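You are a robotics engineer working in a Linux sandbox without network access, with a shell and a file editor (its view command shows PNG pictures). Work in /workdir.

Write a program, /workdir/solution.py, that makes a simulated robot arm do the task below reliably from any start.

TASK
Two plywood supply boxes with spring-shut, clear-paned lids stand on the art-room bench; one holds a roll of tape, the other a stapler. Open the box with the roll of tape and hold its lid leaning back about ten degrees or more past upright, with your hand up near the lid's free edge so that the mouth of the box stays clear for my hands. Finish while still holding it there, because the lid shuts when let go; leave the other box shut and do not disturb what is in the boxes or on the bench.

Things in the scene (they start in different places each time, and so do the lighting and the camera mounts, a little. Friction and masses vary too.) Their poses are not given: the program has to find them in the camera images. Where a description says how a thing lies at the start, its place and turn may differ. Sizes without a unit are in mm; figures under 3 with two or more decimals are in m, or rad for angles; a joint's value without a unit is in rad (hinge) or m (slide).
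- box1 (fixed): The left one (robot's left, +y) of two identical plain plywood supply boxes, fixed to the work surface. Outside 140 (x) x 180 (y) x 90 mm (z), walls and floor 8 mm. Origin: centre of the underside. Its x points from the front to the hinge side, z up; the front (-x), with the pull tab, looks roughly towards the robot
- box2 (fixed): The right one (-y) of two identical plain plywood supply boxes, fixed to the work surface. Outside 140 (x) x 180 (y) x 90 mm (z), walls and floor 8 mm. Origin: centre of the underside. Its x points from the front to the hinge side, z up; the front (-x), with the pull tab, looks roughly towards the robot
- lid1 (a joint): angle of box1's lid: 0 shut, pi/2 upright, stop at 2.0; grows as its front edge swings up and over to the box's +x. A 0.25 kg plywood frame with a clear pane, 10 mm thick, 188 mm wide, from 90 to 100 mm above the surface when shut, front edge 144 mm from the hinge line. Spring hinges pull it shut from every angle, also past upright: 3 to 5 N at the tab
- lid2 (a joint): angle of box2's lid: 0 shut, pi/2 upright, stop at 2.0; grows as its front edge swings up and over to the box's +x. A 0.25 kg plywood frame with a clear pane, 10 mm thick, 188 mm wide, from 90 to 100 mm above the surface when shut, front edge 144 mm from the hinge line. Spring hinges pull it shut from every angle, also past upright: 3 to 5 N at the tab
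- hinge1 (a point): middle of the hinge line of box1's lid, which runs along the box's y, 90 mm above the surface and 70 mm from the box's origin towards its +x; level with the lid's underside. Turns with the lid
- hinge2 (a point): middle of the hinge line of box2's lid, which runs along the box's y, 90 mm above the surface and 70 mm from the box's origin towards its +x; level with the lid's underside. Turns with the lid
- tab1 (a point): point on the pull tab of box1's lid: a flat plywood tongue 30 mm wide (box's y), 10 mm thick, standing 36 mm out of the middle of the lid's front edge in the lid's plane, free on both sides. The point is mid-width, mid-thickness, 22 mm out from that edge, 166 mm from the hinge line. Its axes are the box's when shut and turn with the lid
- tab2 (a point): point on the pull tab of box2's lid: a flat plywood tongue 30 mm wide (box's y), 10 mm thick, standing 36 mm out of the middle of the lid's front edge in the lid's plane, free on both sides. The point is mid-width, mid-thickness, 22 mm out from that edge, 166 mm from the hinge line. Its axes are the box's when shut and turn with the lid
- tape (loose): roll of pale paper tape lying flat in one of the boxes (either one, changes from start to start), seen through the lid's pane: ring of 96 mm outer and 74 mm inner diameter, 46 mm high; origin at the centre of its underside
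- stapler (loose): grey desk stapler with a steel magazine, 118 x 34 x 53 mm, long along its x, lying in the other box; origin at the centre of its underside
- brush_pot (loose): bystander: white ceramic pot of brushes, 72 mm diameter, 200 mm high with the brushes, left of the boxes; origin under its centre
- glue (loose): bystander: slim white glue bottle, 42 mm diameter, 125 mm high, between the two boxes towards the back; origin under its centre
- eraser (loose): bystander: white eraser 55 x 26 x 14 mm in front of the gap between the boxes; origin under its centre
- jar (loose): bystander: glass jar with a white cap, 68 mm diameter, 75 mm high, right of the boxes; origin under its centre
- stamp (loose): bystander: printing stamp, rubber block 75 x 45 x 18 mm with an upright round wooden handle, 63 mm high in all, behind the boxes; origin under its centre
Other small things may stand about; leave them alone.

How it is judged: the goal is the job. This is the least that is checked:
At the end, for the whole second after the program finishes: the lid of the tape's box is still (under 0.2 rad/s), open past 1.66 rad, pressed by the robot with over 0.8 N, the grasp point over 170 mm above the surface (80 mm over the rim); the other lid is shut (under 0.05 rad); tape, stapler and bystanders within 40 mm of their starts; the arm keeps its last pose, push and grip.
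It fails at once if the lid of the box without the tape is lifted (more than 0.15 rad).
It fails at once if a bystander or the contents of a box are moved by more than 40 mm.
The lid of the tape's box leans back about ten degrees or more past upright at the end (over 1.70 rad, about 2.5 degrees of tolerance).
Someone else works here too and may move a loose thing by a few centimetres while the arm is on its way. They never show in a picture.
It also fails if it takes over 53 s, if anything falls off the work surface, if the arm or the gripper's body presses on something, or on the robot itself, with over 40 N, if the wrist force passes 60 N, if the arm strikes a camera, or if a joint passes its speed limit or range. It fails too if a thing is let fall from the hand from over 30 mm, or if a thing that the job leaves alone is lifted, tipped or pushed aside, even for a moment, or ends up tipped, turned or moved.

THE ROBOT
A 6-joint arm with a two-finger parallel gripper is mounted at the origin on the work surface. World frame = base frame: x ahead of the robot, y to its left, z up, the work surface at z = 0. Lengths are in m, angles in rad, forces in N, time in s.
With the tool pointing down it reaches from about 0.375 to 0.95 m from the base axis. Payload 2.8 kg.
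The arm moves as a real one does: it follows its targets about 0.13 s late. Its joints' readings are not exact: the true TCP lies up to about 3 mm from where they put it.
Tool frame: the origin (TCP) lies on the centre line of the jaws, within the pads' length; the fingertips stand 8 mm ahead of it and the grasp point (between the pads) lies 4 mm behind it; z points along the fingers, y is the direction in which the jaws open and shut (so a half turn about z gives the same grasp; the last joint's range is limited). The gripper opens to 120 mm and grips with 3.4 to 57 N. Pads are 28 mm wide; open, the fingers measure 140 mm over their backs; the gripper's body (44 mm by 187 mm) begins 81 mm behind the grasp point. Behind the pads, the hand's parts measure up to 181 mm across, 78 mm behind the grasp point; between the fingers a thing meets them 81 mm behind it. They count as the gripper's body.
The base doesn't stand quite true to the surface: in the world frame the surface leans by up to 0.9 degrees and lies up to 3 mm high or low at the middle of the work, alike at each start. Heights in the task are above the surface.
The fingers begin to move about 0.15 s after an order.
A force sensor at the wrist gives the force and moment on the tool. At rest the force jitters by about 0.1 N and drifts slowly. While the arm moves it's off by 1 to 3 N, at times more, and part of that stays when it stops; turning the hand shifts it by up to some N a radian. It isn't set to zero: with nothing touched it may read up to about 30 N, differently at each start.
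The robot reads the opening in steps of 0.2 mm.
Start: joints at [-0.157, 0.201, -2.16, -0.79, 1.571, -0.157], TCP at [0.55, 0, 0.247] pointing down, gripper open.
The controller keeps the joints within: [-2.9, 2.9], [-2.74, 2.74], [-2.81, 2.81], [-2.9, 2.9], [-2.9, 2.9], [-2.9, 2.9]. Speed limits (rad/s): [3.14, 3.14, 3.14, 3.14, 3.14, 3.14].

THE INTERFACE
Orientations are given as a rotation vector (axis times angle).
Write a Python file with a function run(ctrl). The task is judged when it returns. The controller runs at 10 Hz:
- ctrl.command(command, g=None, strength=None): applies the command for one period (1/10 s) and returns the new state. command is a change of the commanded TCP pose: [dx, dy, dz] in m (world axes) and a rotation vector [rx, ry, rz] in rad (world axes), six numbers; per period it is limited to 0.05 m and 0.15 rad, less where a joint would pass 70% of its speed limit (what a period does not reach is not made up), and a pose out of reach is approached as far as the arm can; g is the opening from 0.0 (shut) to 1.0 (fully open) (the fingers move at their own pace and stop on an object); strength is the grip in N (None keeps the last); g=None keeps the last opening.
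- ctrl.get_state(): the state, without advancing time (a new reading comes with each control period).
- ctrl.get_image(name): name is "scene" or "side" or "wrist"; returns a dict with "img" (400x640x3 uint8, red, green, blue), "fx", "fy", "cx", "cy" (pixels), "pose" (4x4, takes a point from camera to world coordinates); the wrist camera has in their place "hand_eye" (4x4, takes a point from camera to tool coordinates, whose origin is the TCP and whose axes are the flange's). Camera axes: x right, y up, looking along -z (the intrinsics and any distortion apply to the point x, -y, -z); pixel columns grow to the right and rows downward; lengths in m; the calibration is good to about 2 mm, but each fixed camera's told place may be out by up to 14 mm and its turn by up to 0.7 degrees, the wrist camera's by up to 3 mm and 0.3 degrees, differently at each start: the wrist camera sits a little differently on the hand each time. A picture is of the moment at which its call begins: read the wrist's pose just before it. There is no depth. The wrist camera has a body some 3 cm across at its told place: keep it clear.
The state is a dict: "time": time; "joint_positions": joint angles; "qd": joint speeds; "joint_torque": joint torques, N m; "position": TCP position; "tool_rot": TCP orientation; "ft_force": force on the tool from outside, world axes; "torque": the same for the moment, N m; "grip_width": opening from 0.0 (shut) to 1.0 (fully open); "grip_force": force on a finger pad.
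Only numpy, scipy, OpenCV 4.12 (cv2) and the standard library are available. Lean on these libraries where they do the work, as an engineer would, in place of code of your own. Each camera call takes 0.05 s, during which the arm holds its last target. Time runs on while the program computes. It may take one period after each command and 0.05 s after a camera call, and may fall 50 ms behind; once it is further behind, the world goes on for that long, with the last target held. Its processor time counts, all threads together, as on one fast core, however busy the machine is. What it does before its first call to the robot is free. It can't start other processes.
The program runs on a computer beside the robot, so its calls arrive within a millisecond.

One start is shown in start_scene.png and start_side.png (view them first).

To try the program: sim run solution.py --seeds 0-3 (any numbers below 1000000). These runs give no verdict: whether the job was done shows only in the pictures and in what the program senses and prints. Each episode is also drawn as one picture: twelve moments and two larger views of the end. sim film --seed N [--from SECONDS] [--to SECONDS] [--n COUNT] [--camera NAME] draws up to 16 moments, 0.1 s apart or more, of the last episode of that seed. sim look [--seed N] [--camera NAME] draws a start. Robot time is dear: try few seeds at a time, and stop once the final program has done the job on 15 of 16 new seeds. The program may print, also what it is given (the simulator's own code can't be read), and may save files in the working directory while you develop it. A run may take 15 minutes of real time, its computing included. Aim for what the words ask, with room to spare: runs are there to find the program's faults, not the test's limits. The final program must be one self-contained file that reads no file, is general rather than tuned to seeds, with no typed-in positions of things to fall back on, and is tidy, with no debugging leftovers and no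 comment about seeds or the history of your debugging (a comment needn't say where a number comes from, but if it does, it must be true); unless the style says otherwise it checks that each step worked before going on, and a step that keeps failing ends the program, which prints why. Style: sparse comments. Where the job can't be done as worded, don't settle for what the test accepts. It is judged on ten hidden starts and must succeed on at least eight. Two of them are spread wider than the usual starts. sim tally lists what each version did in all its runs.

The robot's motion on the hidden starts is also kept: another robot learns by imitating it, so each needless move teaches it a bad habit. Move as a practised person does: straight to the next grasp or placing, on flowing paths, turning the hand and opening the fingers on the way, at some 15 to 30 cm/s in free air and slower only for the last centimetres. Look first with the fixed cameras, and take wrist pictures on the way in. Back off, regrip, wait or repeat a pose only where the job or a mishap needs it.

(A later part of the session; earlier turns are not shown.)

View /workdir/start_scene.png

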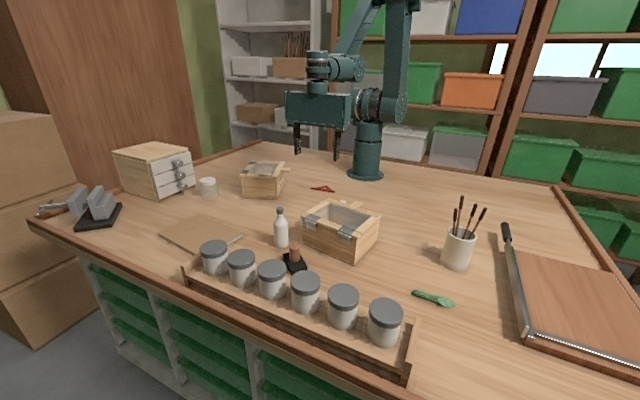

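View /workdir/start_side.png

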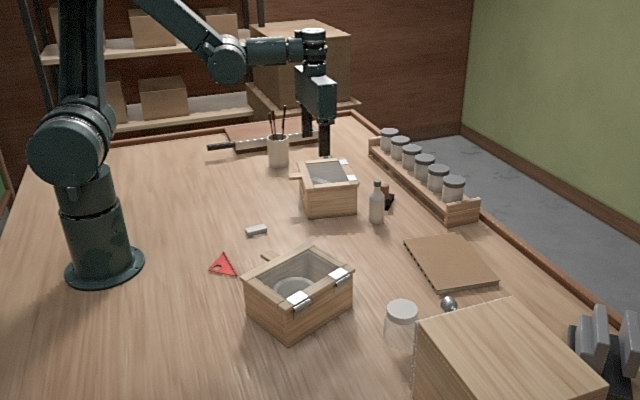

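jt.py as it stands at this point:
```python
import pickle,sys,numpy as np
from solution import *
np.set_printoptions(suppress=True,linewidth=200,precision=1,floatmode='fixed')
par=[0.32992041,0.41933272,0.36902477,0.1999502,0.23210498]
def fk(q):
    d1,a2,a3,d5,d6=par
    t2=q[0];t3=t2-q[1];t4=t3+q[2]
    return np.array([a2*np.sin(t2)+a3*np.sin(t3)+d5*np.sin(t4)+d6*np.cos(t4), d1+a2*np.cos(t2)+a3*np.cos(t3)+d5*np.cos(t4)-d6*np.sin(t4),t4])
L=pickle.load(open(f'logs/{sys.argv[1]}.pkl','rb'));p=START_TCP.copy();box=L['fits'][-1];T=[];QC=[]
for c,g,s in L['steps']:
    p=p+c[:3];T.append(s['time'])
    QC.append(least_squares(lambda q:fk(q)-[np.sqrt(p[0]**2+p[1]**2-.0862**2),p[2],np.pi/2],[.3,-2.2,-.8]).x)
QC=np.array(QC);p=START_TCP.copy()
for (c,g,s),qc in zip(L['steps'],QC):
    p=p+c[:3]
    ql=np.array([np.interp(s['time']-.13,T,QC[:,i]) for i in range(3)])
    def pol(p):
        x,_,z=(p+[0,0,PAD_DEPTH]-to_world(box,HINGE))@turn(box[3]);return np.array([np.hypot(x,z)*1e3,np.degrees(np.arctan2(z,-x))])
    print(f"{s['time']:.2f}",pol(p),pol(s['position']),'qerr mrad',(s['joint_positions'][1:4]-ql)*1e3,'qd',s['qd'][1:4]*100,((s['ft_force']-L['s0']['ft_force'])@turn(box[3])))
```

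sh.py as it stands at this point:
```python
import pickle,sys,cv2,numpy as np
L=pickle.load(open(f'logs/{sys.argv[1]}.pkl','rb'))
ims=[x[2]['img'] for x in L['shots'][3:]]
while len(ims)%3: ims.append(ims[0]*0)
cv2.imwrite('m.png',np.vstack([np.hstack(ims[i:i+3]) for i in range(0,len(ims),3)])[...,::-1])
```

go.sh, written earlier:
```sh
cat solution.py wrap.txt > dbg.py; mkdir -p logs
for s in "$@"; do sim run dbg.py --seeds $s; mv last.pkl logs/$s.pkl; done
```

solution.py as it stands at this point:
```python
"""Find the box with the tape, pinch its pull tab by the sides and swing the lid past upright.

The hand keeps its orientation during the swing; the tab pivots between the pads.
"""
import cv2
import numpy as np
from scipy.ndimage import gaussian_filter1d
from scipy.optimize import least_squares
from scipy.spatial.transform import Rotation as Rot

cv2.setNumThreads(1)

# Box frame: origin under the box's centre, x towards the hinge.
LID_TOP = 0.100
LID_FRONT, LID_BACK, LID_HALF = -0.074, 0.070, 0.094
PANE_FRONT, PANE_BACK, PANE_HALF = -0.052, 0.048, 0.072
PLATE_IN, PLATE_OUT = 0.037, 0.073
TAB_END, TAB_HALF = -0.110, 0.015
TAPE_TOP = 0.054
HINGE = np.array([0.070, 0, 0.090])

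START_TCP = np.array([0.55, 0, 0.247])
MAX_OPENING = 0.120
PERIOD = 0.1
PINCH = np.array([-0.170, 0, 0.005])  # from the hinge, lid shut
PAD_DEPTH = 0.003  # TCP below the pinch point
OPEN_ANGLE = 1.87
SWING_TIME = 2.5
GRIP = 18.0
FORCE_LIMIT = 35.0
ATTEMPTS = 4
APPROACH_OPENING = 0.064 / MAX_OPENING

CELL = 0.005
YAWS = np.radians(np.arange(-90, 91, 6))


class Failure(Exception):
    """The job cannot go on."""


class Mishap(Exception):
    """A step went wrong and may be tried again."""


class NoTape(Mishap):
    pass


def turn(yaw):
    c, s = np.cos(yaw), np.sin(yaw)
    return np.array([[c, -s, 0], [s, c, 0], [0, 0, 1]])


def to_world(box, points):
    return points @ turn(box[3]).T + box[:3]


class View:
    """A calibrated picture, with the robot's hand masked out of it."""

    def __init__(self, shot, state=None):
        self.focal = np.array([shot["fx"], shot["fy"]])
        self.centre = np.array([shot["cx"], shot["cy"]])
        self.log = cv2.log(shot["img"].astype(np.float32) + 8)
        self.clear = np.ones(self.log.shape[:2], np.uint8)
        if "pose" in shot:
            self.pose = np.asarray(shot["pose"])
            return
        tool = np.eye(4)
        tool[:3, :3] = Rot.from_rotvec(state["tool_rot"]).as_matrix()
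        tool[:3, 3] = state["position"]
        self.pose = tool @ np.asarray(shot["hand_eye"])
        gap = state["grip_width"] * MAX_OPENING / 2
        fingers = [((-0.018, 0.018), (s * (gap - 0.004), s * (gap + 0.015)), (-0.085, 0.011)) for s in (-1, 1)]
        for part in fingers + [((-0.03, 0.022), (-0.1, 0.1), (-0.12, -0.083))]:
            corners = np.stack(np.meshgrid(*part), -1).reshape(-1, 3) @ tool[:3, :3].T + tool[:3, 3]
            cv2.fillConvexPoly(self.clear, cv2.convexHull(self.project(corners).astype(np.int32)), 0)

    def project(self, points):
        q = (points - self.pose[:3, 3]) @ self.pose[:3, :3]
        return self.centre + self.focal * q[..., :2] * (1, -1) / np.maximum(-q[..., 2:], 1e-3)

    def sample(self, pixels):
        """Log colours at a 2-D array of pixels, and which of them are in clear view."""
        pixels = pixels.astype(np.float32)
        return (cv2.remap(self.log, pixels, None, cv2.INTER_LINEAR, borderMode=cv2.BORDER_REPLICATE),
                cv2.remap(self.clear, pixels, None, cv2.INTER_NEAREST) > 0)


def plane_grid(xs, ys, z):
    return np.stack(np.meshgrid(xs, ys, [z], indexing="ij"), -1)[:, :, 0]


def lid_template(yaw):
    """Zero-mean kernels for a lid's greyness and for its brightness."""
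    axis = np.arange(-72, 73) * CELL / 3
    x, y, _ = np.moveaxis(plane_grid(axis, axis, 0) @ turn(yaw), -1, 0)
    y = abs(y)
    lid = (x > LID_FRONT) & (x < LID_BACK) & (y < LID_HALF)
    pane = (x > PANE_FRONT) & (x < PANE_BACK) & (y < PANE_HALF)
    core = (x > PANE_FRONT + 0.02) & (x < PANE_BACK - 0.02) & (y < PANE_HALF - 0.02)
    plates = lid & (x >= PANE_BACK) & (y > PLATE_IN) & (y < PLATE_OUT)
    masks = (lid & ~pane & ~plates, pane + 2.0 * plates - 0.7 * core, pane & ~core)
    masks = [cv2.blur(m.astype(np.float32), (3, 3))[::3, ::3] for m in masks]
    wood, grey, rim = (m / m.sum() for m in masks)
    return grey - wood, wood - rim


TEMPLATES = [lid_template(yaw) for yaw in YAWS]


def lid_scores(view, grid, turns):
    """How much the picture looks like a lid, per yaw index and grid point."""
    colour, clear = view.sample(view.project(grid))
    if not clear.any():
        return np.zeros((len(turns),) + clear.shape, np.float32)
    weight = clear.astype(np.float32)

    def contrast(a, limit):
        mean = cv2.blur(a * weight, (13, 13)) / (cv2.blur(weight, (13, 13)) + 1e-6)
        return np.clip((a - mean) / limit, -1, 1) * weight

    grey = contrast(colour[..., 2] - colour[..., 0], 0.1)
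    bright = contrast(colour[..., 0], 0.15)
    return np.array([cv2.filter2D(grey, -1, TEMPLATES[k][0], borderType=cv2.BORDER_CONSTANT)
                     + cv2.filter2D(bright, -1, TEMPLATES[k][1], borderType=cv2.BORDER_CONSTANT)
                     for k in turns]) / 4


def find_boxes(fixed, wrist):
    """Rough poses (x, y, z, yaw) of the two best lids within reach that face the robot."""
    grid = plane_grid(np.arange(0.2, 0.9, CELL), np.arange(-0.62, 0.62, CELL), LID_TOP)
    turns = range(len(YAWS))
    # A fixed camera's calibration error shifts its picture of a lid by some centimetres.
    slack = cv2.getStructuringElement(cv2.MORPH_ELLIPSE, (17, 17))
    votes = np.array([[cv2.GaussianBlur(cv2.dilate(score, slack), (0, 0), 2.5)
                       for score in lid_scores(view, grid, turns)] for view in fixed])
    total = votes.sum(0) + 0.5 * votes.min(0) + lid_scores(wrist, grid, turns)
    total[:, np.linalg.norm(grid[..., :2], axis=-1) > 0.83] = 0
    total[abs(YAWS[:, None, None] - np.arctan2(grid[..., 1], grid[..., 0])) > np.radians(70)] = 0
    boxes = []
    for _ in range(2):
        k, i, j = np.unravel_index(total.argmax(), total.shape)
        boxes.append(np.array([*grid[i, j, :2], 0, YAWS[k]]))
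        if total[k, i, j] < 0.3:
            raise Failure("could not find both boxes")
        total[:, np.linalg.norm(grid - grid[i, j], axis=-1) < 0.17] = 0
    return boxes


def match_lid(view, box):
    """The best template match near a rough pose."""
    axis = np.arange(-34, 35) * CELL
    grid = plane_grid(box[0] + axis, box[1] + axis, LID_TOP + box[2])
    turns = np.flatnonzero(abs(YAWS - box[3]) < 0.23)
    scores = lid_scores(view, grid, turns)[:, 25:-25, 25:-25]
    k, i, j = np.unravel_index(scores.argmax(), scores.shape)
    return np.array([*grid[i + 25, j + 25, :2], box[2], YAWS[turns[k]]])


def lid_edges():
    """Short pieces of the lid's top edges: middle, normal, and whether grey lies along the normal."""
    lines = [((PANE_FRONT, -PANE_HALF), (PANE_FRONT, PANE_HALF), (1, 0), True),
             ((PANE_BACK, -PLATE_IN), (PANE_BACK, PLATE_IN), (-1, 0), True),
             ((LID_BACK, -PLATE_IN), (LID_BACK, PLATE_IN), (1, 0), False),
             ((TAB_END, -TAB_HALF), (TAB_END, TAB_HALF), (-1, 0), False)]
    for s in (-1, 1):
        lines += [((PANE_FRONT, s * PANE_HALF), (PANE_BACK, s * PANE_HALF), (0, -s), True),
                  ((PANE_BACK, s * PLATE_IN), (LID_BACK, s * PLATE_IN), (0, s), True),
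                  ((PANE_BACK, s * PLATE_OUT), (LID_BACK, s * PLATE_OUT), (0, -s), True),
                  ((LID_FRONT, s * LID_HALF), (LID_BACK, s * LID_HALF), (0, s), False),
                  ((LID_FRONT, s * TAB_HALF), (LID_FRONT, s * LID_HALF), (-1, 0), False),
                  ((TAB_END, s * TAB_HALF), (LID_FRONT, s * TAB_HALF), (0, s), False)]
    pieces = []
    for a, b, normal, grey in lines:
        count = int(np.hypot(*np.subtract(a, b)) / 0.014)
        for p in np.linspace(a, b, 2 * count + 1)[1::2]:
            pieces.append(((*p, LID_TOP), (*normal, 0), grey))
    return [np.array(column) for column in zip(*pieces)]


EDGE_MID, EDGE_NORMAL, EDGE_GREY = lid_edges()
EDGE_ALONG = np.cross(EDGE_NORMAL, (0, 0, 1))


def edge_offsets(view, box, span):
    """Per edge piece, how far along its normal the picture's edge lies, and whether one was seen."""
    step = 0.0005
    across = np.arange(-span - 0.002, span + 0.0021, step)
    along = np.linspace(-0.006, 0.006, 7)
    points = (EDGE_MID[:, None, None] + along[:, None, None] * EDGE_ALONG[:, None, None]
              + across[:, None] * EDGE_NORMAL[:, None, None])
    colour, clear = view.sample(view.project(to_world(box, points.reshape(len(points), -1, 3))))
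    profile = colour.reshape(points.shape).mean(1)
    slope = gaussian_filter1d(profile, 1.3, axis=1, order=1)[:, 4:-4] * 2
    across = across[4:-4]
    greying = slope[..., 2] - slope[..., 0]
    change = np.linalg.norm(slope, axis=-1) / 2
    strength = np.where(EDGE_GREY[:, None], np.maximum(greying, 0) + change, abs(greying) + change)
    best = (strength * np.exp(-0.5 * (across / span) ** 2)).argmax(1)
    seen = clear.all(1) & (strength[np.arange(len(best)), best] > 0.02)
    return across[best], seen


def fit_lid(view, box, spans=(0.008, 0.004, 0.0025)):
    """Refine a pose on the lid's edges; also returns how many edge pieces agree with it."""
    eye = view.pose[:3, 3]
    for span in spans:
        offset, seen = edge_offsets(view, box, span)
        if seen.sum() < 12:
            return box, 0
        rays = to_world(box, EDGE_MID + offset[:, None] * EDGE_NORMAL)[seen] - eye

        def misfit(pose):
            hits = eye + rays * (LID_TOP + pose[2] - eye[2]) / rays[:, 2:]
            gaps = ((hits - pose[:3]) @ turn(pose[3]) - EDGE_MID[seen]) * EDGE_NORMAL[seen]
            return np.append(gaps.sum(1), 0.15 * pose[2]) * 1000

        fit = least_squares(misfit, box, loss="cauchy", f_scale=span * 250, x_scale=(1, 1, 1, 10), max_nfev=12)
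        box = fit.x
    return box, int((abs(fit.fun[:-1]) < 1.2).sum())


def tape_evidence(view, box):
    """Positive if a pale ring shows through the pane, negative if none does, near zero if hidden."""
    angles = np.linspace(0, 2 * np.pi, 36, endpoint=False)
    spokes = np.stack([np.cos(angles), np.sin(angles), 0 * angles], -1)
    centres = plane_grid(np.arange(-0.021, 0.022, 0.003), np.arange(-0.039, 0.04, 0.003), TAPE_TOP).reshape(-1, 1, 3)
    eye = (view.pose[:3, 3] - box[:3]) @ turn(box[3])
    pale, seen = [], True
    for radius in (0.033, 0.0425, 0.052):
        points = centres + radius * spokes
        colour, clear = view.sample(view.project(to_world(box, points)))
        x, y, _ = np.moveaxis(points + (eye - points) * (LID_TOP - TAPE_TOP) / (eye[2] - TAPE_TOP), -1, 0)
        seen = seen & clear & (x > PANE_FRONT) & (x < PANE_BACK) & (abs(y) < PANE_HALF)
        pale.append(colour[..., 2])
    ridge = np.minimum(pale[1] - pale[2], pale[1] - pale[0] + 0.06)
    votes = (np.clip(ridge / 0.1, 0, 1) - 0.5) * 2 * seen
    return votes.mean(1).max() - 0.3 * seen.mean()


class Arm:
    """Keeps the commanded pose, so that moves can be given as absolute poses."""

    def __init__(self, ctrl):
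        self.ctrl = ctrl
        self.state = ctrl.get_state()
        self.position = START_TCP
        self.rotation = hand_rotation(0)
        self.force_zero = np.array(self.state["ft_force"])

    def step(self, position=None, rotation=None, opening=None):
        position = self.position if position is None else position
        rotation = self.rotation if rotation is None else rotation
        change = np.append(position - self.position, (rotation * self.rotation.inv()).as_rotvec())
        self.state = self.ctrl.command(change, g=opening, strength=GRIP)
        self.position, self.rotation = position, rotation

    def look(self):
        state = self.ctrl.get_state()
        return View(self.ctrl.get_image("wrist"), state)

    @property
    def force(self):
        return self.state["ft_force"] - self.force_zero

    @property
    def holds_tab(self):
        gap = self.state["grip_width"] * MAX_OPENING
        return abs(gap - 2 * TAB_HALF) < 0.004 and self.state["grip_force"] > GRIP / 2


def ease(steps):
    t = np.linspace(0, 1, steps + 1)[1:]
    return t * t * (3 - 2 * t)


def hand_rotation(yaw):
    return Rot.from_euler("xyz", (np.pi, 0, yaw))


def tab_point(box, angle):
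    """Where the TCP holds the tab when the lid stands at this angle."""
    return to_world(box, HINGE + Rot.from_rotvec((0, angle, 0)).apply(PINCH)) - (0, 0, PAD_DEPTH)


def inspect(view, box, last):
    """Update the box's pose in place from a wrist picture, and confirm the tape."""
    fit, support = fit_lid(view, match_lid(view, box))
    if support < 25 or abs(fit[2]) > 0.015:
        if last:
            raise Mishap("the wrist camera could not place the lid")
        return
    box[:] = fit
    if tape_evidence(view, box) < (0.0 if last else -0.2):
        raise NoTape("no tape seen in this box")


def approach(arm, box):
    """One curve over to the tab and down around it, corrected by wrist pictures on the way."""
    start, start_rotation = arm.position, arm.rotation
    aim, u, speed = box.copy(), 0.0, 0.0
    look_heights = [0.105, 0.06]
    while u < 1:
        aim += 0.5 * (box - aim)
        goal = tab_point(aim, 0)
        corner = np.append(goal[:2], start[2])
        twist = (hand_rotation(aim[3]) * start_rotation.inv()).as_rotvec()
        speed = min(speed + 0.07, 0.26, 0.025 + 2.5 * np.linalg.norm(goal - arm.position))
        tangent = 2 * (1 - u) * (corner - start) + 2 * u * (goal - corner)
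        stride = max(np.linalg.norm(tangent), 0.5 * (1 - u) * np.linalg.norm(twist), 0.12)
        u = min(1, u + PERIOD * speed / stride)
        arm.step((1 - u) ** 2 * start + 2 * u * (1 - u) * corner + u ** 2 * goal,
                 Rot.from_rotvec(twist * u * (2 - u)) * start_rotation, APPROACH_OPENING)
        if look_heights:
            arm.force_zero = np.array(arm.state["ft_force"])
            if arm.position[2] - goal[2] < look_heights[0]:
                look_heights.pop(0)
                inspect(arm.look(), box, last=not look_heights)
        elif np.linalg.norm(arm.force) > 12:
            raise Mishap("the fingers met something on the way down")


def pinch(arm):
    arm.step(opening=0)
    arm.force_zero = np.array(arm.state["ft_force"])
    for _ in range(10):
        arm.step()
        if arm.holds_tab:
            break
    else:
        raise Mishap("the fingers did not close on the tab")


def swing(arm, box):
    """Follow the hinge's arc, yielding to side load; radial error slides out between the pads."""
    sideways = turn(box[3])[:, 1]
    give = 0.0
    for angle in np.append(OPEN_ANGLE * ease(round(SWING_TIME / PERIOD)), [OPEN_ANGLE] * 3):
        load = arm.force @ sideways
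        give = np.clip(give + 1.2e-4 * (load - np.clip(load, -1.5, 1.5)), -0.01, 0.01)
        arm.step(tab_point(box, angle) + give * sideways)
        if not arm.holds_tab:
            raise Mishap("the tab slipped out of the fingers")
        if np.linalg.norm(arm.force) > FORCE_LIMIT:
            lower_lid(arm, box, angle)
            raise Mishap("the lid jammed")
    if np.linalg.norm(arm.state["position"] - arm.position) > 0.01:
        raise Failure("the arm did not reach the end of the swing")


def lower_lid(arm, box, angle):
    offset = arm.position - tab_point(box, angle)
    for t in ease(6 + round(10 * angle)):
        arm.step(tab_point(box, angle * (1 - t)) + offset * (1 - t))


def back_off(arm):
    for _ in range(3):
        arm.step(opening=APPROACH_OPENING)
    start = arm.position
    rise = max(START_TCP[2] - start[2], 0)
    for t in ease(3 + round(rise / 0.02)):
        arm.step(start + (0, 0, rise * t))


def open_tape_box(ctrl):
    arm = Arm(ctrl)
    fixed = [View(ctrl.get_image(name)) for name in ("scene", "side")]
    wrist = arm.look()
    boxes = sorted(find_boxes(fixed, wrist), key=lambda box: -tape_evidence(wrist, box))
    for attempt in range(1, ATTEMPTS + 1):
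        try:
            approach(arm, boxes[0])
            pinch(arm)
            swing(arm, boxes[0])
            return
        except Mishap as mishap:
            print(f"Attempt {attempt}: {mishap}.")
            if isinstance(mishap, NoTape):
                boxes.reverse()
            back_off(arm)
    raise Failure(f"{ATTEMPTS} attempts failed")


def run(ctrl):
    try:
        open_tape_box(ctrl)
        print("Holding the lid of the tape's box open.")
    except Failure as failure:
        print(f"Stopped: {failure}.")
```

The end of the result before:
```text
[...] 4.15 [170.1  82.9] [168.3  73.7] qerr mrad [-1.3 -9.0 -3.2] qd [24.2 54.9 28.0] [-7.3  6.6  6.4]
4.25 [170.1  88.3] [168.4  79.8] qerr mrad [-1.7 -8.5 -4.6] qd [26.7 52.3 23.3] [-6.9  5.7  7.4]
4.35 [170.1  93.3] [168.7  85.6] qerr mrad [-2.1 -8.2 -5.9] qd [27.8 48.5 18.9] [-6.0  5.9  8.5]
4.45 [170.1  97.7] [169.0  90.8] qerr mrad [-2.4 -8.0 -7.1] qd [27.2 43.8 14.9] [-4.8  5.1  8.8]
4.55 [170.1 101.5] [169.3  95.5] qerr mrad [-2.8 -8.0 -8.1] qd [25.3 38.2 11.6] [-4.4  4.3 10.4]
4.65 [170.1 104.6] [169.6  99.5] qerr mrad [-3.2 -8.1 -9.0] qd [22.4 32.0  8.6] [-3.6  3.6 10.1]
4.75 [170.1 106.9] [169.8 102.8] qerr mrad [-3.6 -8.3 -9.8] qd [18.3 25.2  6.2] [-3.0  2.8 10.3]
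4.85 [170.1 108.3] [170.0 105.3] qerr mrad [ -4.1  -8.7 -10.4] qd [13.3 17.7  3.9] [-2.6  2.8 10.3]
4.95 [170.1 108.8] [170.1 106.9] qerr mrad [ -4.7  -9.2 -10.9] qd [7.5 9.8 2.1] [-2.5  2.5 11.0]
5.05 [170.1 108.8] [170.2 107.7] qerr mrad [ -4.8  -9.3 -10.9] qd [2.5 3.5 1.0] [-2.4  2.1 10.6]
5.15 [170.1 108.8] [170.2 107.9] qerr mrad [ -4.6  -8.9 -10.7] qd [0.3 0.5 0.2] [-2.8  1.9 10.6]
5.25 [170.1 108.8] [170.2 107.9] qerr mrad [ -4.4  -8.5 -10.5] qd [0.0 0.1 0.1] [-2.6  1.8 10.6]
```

```bash
cd /workdir; python3 - <<'E'
s=open('solution.py').read()
s=s.replace("        arm.step(tab_point(box, angle) + give * sideways)","        arm.step(tab_point(box, angle, np.interp(angle, FLEX_ANGLES, FLEX_STRETCH)) + give * sideways)")
s=s.replace("def tab_point(box, angle):","def tab_point(box, angle, stretch=0.0):").replace(".apply(PINCH))",".apply(PINCH - (stretch, 0, 0)))")
s=s.replace("FORCE_LIMIT = 35.0","FORCE_LIMIT = 42.0")
s=s.replace("SWING_TIME = 2.5\n","""SWING_TIME = 2.5
# The lid's spring flexes the arm off the arc; this change of radius makes up for it.
FLEX_ANGLES = (0, 0.08, 0.3, 0.65, 0.95, 1.3)
FLEX_STRETCH = (0, -0.003, -0.0035, 0, 0.003, 0.004)
""")
open('solution.py','w').write(s)
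E
bash go.sh 26 9 | grep -v tape; python3 jt.py 26 | tail -30|cut -c1-33,80-;python3 jt.py 9 | tail -30|cut -c1-33,80-; python3 sh.py 9
```

View /workdir/m.png

```text
seed 26: ran (7.17 s, 0.47 s of it while the program computed)
  peaks (forces smoothed over 0.04 s; joint_speed as a share of its limit): {'wrist_N': 19.48, 'joint_speed': 0.32}
  printed:
    fit [480.4, 191.8, -0.6, 25.1] 53
    fit [479.6, 189.2, -3.3, 24.8] 53
seed 26 drawn, picture: /workdir/pics/film_19_26.png
1 run
seed 9: ran (6.7 s, 0.5 s of it while the program computed)
  peaks (forces smoothed over 0.04 s; joint_speed as a share of its limit): {'wrist_N': 12.37, 'joint_speed': 0.27}
  printed:
    fit [625.6, -45.1, 1.5, 13.6] 60
    fit [625.4, -44.9, 0.3, 13.5] 50
seed 9 drawn, picture: /workdir/pics/film_20_9.png
1 run
2.83 [170.0   1.7] [169.4   1.8]  [ 0.0 -0.0  0.2]
2.92 [170.0   1.7] [169.4   1.8]  [-0.0 -1.3  0.9]
3.02 [169.7   2.2] [169.4   1.8] 0.2 -1.4  1.0]
3.12 [168.8   3.6] [169.4   1.8]  [ 2.3 -1.7 -0.4]
3.23 [167.3   6.0] [169.5   2.8] .8] [ 9.7 -4.0 -5.3]
3.33 [167.0   9.1] [169.8   4.7] .4] [ 8.3 -4.4 -5.4]
3.42 [166.8  12.9] [170.0   7.3] .2] [ 6.3 -4.8 -5.8]
3.52 [166.6  17.3] [170.3  10.5] .6] [ 5.0 -4.6 -6.4]
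3.62 [167.2  22.2] [170.6  14.3] .4] [ 2.5 -2.9 -5.7]
3.73 [168.1  27.6] [170.8  18.7] .6] [ 1.3 -2.4 -6.6]
3.83 [169.1  33.4] [171.1  23.5] .2] [-0.5 -0.9 -5.1]
3.92 [170.2  39.4] [171.3  28.7] .5] [-2.5 -1.3 -4.1]
4.03 [171.2  45.6] [171.4  34.1]  73.0] [-5.8 -1.5 -2.4]
4.12 [172.4  52.0] [171.2  39.8]  66.1] [-12.4  -0.0   3.1]
4.22 [173.2  58.4] [170.7  46.1] .3] [-16.8   2.4   8.7]
4.33 [173.5  64.8] [170.0  53.2] .7] [-12.8   2.0   7.0]
4.42 [173.8  71.1] [170.5  60.0] .7] [-3.2  0.9 -5.5]
4.53 [174.1  77.1] [170.7  66.8] .8] [-5.6  2.5  2.3]
4.62 [174.1  82.9] [170.9  73.4] .8] [-6.9  3.7  4.4]
4.72 [174.1  88.3] [171.1  79.7] .1] [-7.2  4.2  6.6]
4.83 [174.1  93.2] [171.2  85.4] .4] [-5.7  4.0  6.9]
4.92 [174.1  97.6] [171.4  90.7] .5] [-5.1  3.0  7.6]
5.03 [174.1 101.4] [171.5  95.4] .5] [-4.3  2.5  8.2]
5.12 [174.1 104.5] [171.6  99.5] .2] [-3.6  2.3  8.6]
5.22 [174.1 106.8] [171.7 102.8] .5] [-2.5  1.4  8.8]
5.33 [174.1 108.3] [171.8 105.3] .2] [-2.7  1.4  9.1]
5.42 [174.1 108.8] [171.9 107.0]  [-2.2  2.0  9.2]
5.53 [174.1 108.8] [171.9 107.8]  [-2.2  1.8  9.6]
5.62 [174.1 108.8] [171.9 108.0]  [-2.4  1.5  9.4]
5.72 [174.1 108.8] [171.9 108.0]  [-2.7  1.2  9.3]
2.35 [170.1   1.7] [169.8   1.7]  [ 0.0 -0.3  0.0]
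2.45 [170.1   1.7] [169.7   1.6] 1.1  5.2  3.0]
2.55 [169.7   2.2] [169.7   1.6] 0.9  4.6  3.1]
2.65 [168.8   3.6] [169.7   1.6]  [-0.8  4.4  2.4]
2.75 [167.3   6.0] [169.8   2.2] .4] [ 9.8  1.1 -5.0]
2.85 [167.0   9.1] [170.0   4.1] .5] [ 8.4  2.6 -5.3]
2.95 [166.8  12.9] [170.3   6.6] .8] [ 7.2  3.3 -5.6]
3.05 [166.6  17.3] [170.6   9.8] .7] [ 4.2  2.5 -5.6]
3.15 [167.2  22.2] [170.7  13.6] .7] [ 1.8  3.5 -6.2]
3.25 [168.1  27.6] [170.9  17.9] .5] [ 0.3  3.1 -5.7]
3.35 [169.1  33.4] [170.9  22.8] .2] [-1.7  2.8 -4.1]
3.45 [170.2  39.4] [170.9  28.1] .4] [-4.2  4.1 -4.7]
3.55 [171.2  45.6] [170.7  33.7] .0] [-6.6  4.0 -3.1]
3.65 [172.4  52.0] [170.2  39.7]  54.8] [-9.1  6.6  0.1]
3.75 [173.2  58.4] [169.6  46.2]  [-11.2   6.5   1.9]
3.85 [173.5  64.8] [169.3  53.1]  [-1.4  2.5 -8.0]
3.95 [173.8  71.1] [170.1  60.1] .1] [-1.5  3.0 -8.4]
4.05 [174.1  77.1] [170.4  66.8]  [-5.0  5.6 -2.2]
4.15 [174.1  82.9] [170.5  73.4]  [-5.6  7.0  1.7]
4.25 [174.1  88.3] [170.7  79.6]  [-5.9  6.4  3.4]
4.35 [174.1  93.2] [170.9  85.3]  [-5.4  6.6  5.0]
4.45 [174.1  97.6] [171.1  90.6]  [-4.6  5.7  5.5]
4.55 [174.1 101.4] [171.3  95.3]  [-4.4  4.8  7.2]
4.65 [174.1 104.5] [171.6  99.3]  [-3.9  4.1  7.1]
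4.75 [174.1 106.8] [171.8 102.7]  [-3.4  3.1  7.4]
4.85 [174.1 108.3] [172.0 105.2]  [-3.2  3.1  7.6]
4.95 [174.1 108.8] [172.1 106.9] .1] [-3.2  2.7  8.3]
5.05 [174.1 108.8] [172.1 107.6]  [-3.1  2.3  7.8]
5.15 [174.1 108.8] [172.1 107.8] 3.5  2.0  7.9]
5.25 [174.1 108.8] [172.1 107.8]  [-3.3  1.8  7.9]
```

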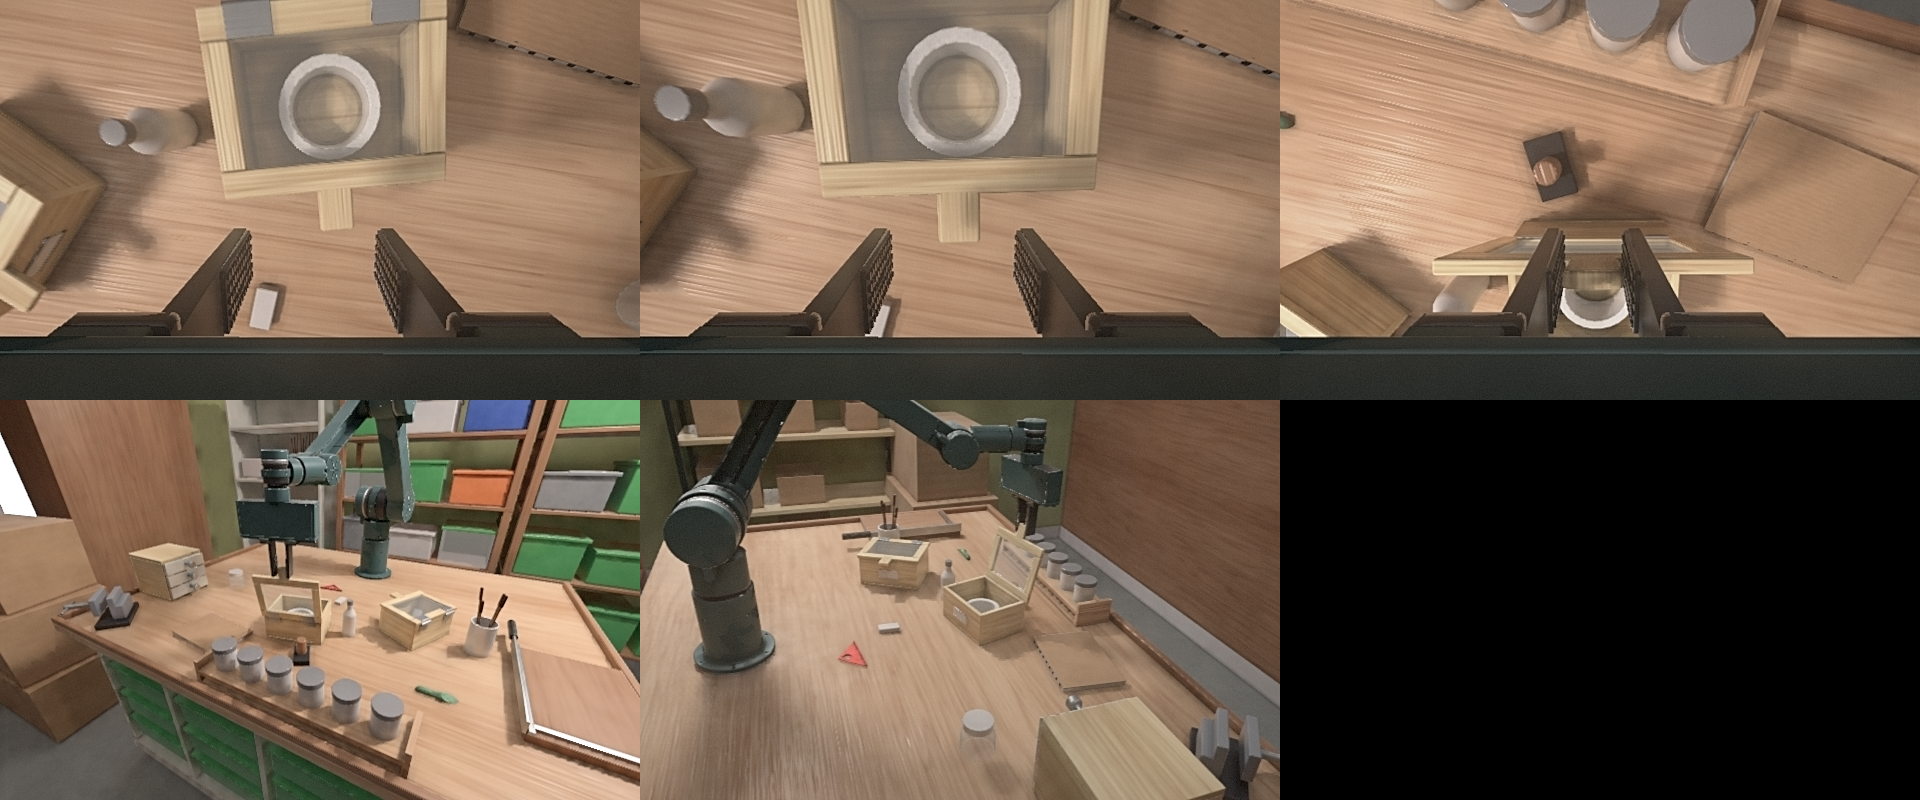

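```bash
cd /workdir; cat > ang.py <<'E'
import pickle,sys
from solution import *
tiles=[]
for s in sys.argv[1:]:
    L=pickle.load(open(f'logs/{s}.pkl','rb'));box=L['fits'][-1]
    _,st,shot=L['shots'][-3];v=View(shot,st)
    ys=np.r_[np.linspace(-.088,-.05,12),np.linspace(.05,.088,12)]
    def pts(a,z,r=.144,y=ys): return to_world(box,HINGE+Rot.from_rotvec((0,a,0)).apply(np.c_[0*y-r,y,0*y+z]))
    def val(a,z): return v.sample(v.project(pts(a,z))[None])[0][0]
    A=np.arange(1.5,2.05,.004)
    sc=[np.linalg.norm((val(a,.0085)-val(a,.0115)).mean(0))+np.linalg.norm((val(a,.0015)-val(a,-.0015)).mean(0)) for a in A]
    a=A[np.argmax(sc)]
    print(s,'lid deg',round(np.degrees(a),1),'tcp z',st['position'][2].round(3),'gap',round(st['grip_width']*120,1),'qd',abs(st['qd']).max().round(3))
    im=shot['img'].copy()
    for z in(0,.01):
        for p in v.project(pts(a,z,y=np.array([-.094,-.07,.07,.094]))): cv2.circle(im,p.round().astype(int).tolist(),2,(255,0,0),-1)
    side=L['shots'][-1][2]['img'];c=View(L['shots'][-1][2]).project(to_world(box,np.array([.03,0,.14])))
    t=np.hstack([im[170:360,120:500],cv2.getRectSubPix(side,(250,190),tuple(map(float,c)))]);cv2.putText(t,s,(3,15),0,.6,(255,255,255),2);tiles.append(t)
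while len(tiles)%3: tiles.append(tiles[0]*0)
cv2.imwrite('m.png',np.vstack([np.hstack(tiles[i:i+3]) for i in range(0,len(tiles),3)])[...,::-1])
E
python3 ang.py 9 26 18 1
cat > fault.txt <<'E'

_t2=tape_evidence; _n=[0]
def tape_evidence(v,b):
    _n[0]+=1
    return -_t2(v,b) if _n[0]<=2 else _t2(v,b)
_p=pinch; _k=[0]
def pinch(arm):
    _k[0]+=1
    if _k[0]==1:
        p=arm.position
        for t in ease(5): arm.step(p+(0,0,.03*t))
    _p(arm)
E
cat solution.py wrap.txt fault.txt > dbg.py; sim run dbg.py --seeds 31; mv last.pkl logs/31.pkl
```

View /workdir/m.png

```text
9 lid deg 102.9 tcp z 0.251 gap 29.8 qd 0.001
26 lid deg 88.5 tcp z 0.247 gap 29.8 qd 0.003
18 lid deg 88.2 tcp z 0.251 gap 29.8 qd 0.012
1 lid deg 89.2 tcp z 0.249 gap 29.8 qd 0.009
seed 31: ran (13.82 s, 0.47 s of it while the program computed)
  peaks (forces smoothed over 0.04 s; joint_speed as a share of its limit): {'wrist_N': 12.61, 'joint_speed': 0.33}
  printed:
      tape [0.46, -0.14, 0.0, 0.524] 0.01
      tape [0.55, 0.21, 0.0, 0.733] 0.62
    fit [463.5, -141.1, 1.4, 28.5] 49
      tape [0.464, -0.141, 0.001, 0.497] -0.43
    Attempt 1: no tape seen in this box.
    fit [553.7, 213.3, -3.0, 38.9] 33
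      tape [0.554, 0.213, -0.003, 0.678] 0.2
    fit [552.6, 212.6, -2.7, 38.4] 43
      tape [0.553, 0.213, -0.003, 0.671] 0.51
    Attempt 2: the fingers did not close on the tab.
    fit [553.2, 212.9, -0.5, 38.0] 54
      tape [0.553, 0.213, -0.001, 0.663] 0.71
    fit [552.7, 212.6, -2.0, 38.0] 52
      tape [0.553, 0.213, -0.002, 0.664] 0.74
    Holding the lid of the tape's box open.
seed 31 drawn, picture: /workdir/pics/film_21_31.png
1 run
```

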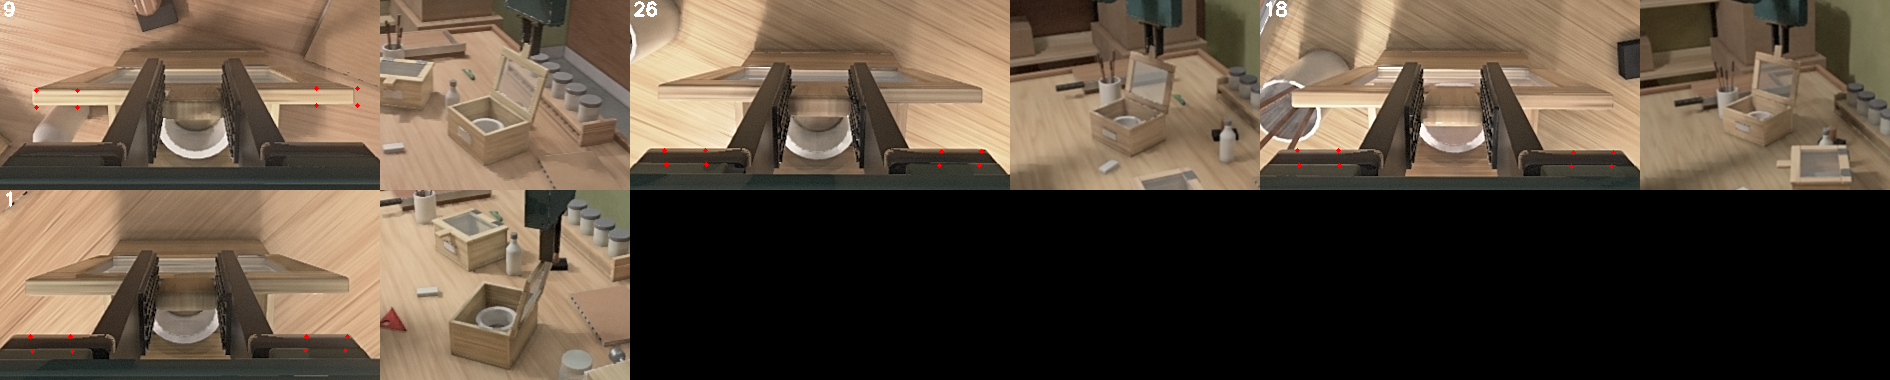

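```bash
cd /workdir; sed -i 's/A=np.arange(1.5,2.05,.004)/A=np.arange(1.66,2.0,.004)/' ang.py; python3 ang.py 9 26 18 1 31
python3 - <<'E'
import pickle,cv2,numpy as np
from solution import *
t=[]
for s in (9,1,31):
    L=pickle.load(open(f'logs/{s}.pkl','rb'));t.append(cv2.resize(L['shots'][-3][2]['img'][200:350,240:400],None,fx=4,fy=4,interpolation=cv2.INTER_CUBIC))
cv2.imwrite('m2.png',np.hstack(t)[...,::-1])
E
```

View /workdir/m.png

View /workdir/m2.png

```text
9 lid deg 102.9 tcp z 0.251 gap 29.8 qd 0.001
26 lid deg 107.3 tcp z 0.247 gap 29.8 qd 0.003
18 lid deg 102.2 tcp z 0.251 gap 29.8 qd 0.012
1 lid deg 106.3 tcp z 0.249 gap 29.8 qd 0.009
31 lid deg 96.0 tcp z 0.248 gap 30.0 qd 0.001
```

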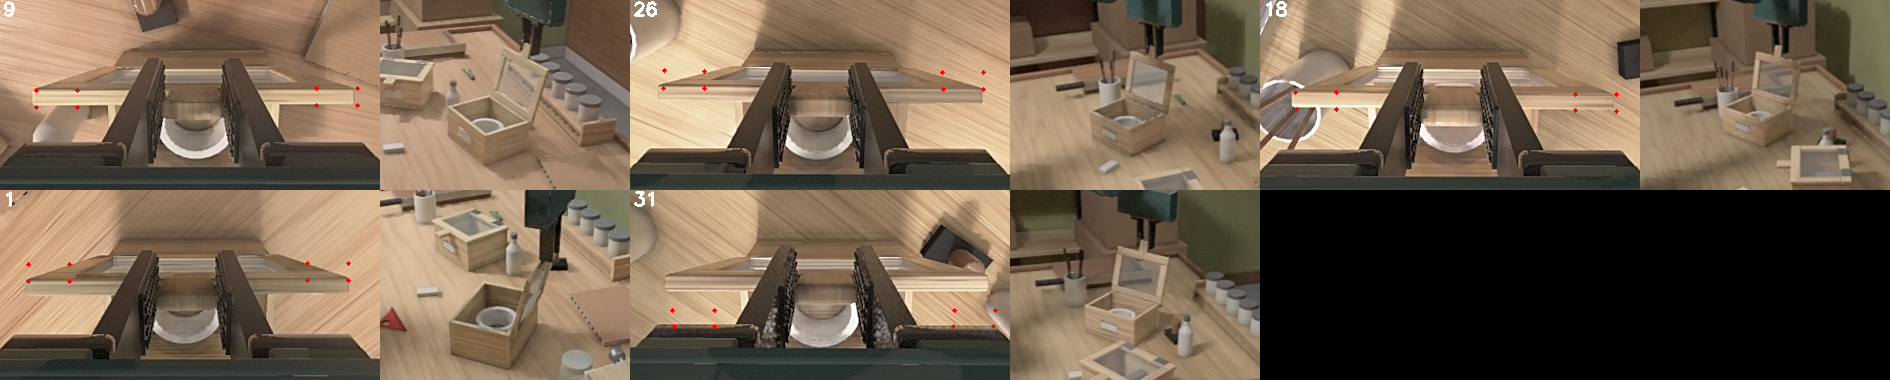

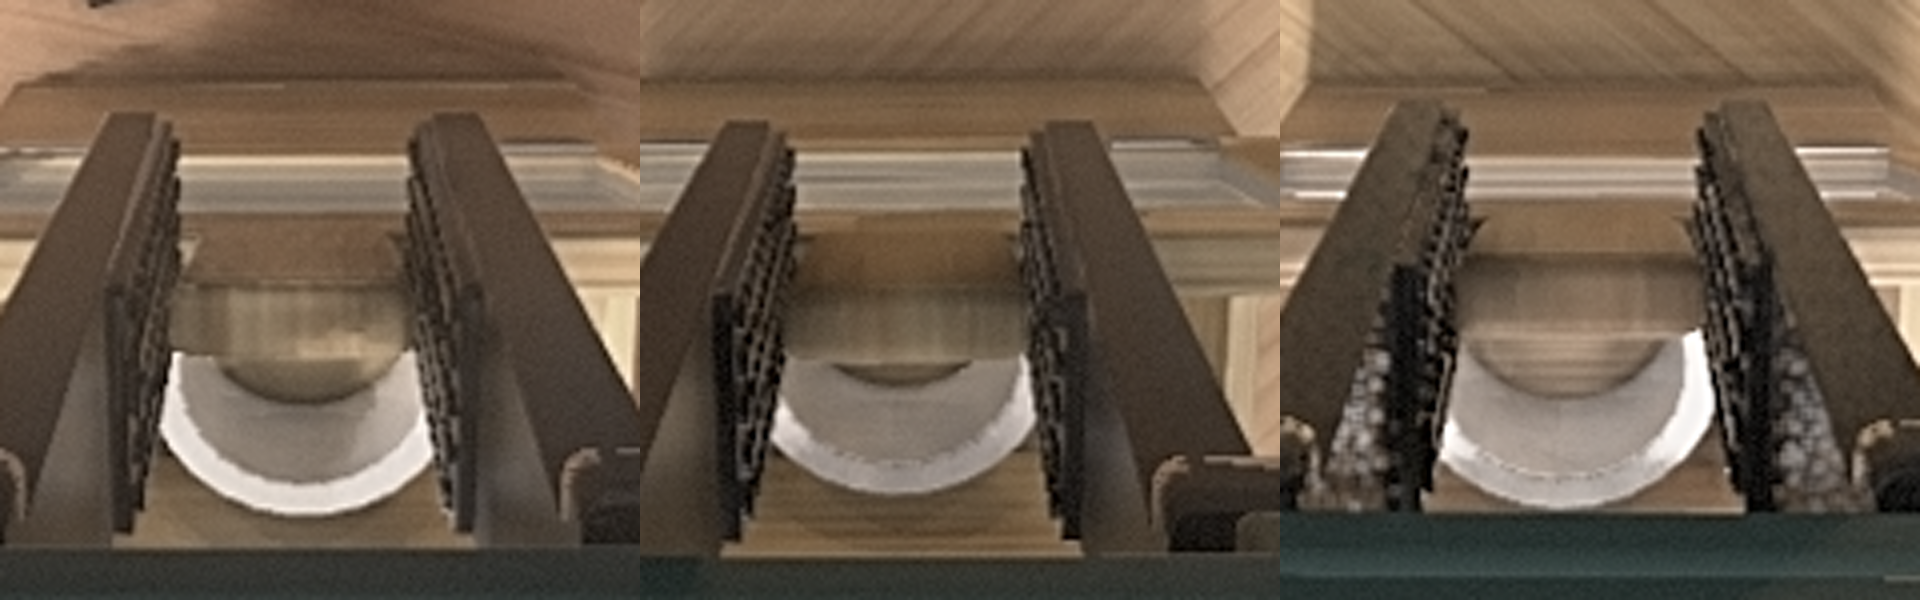

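```bash
cd /workdir; python3 - <<'E'
s=open('solution.py').read()
s=s.replace("PINCH = np.array([-0.170,","PINCH = np.array([-0.173,").replace("PAD_DEPTH = 0.003","PAD_DEPTH = 0.005")
s=s.replace("OPEN_ANGLE = 1.87","OPEN_ANGLE = 1.90  # of the hand about the hinge; the lid trails it by a few degrees")
s=s.replace("# The lid's spring flexes the arm off the arc; this change of radius makes up for it.","# Change of radius along the swing that keeps the push along the lid small.").replace("FLEX_ANGLES","STRETCH_ANGLES").replace("FLEX_STRETCH","STRETCH")
open('solution.py','w').write(s)
a=open('ang.py').read()
a=a.replace("sc=[np.linalg.norm((val(a,.0085)-val(a,.0115)).mean(0))+np.linalg.norm((val(a,.0015)-val(a,-.0015)).mean(0)) for a in A]","sc=[np.median((val(a,.008)-val(a,.012))[:,1])+.5*np.median((val(a,.002)-val(a,.012))[:,1]) for a in A]").replace("1.66,2.0","1.7,2.0").replace("ys=np.r_[np.linspace(-.088,-.05,12),np.linspace(.05,.088,12)]","ys=np.r_[np.linspace(-.08,-.04,12),np.linspace(.04,.08,12)]")
open('ang.py','w').write(a)
E
i=0; for b in "0.004,0.002,0.004" "-0.004,-0.002,0.004" "0.004,0,-0.004"; do s=$(echo 5 10 16 | cut -d' ' -f$((++i))); i=$((i+1))
cat solution.py wrap.txt > dbg.py; cat >> dbg.py <<E
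_f2=fit_lid
def fit_lid(v,b):
    f,n=_f2(v,b); return np.append(to_world(f,np.array([$b])),f[3]),n
E
sim run dbg.py --seeds $s | grep -v '  tape'; mv last.pkl logs/$s.pkl; done; python3 ang.py 5 10 16
```

View /workdir/m.png

```text
seed 5: ran (6.85 s, 0.45 s of it while the program computed)
  peaks (forces smoothed over 0.04 s; joint_speed as a share of its limit): {'wrist_N': 13.31, 'joint_speed': 0.3}
  printed:
    fit [533.8, -110.8, -0.7, -21.7] 61
    fit [533.1, -111.3, -3.2, -21.6] 54
    Holding the lid of the tape's box open.
seed 5 drawn, picture: /workdir/pics/film_22_5.png
1 run
seed 10: ran (7.07 s, 0.47 s of it while the program computed)
  peaks (forces smoothed over 0.04 s; joint_speed as a share of its limit): {'wrist_N': 16.27, 'joint_speed': 0.28}
  printed:
    fit [553.4, 144.8, -4.8, 4.1] 57
    fit [553.3, 144.2, -4.6, 4.3] 51
    Holding the lid of the tape's box open.
seed 10 drawn, picture: /workdir/pics/film_23_10.png
1 run
seed 16: ran (7.61 s, 0.51 s of it while the program computed)
  peaks (forces smoothed over 0.04 s; joint_speed as a share of its limit): {'wrist_N': 14.34, 'joint_speed': 0.22}
  printed:
    fit [476.6, 336.4, -0.6, 33.8] 54
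    fit [475.8, 336.2, -1.6, 33.6] 52
    Holding the lid of the tape's box open.
seed 16 drawn, picture: /workdir/pics/film_24_16.png
1 run
5 lid deg 106.1 tcp z 0.248 gap 29.8 qd 0.001
10 lid deg 104.5 tcp z 0.249 gap 29.8 qd 0.001
16 lid deg 108.4 tcp z 0.238 gap 30.0 qd 0.002
```

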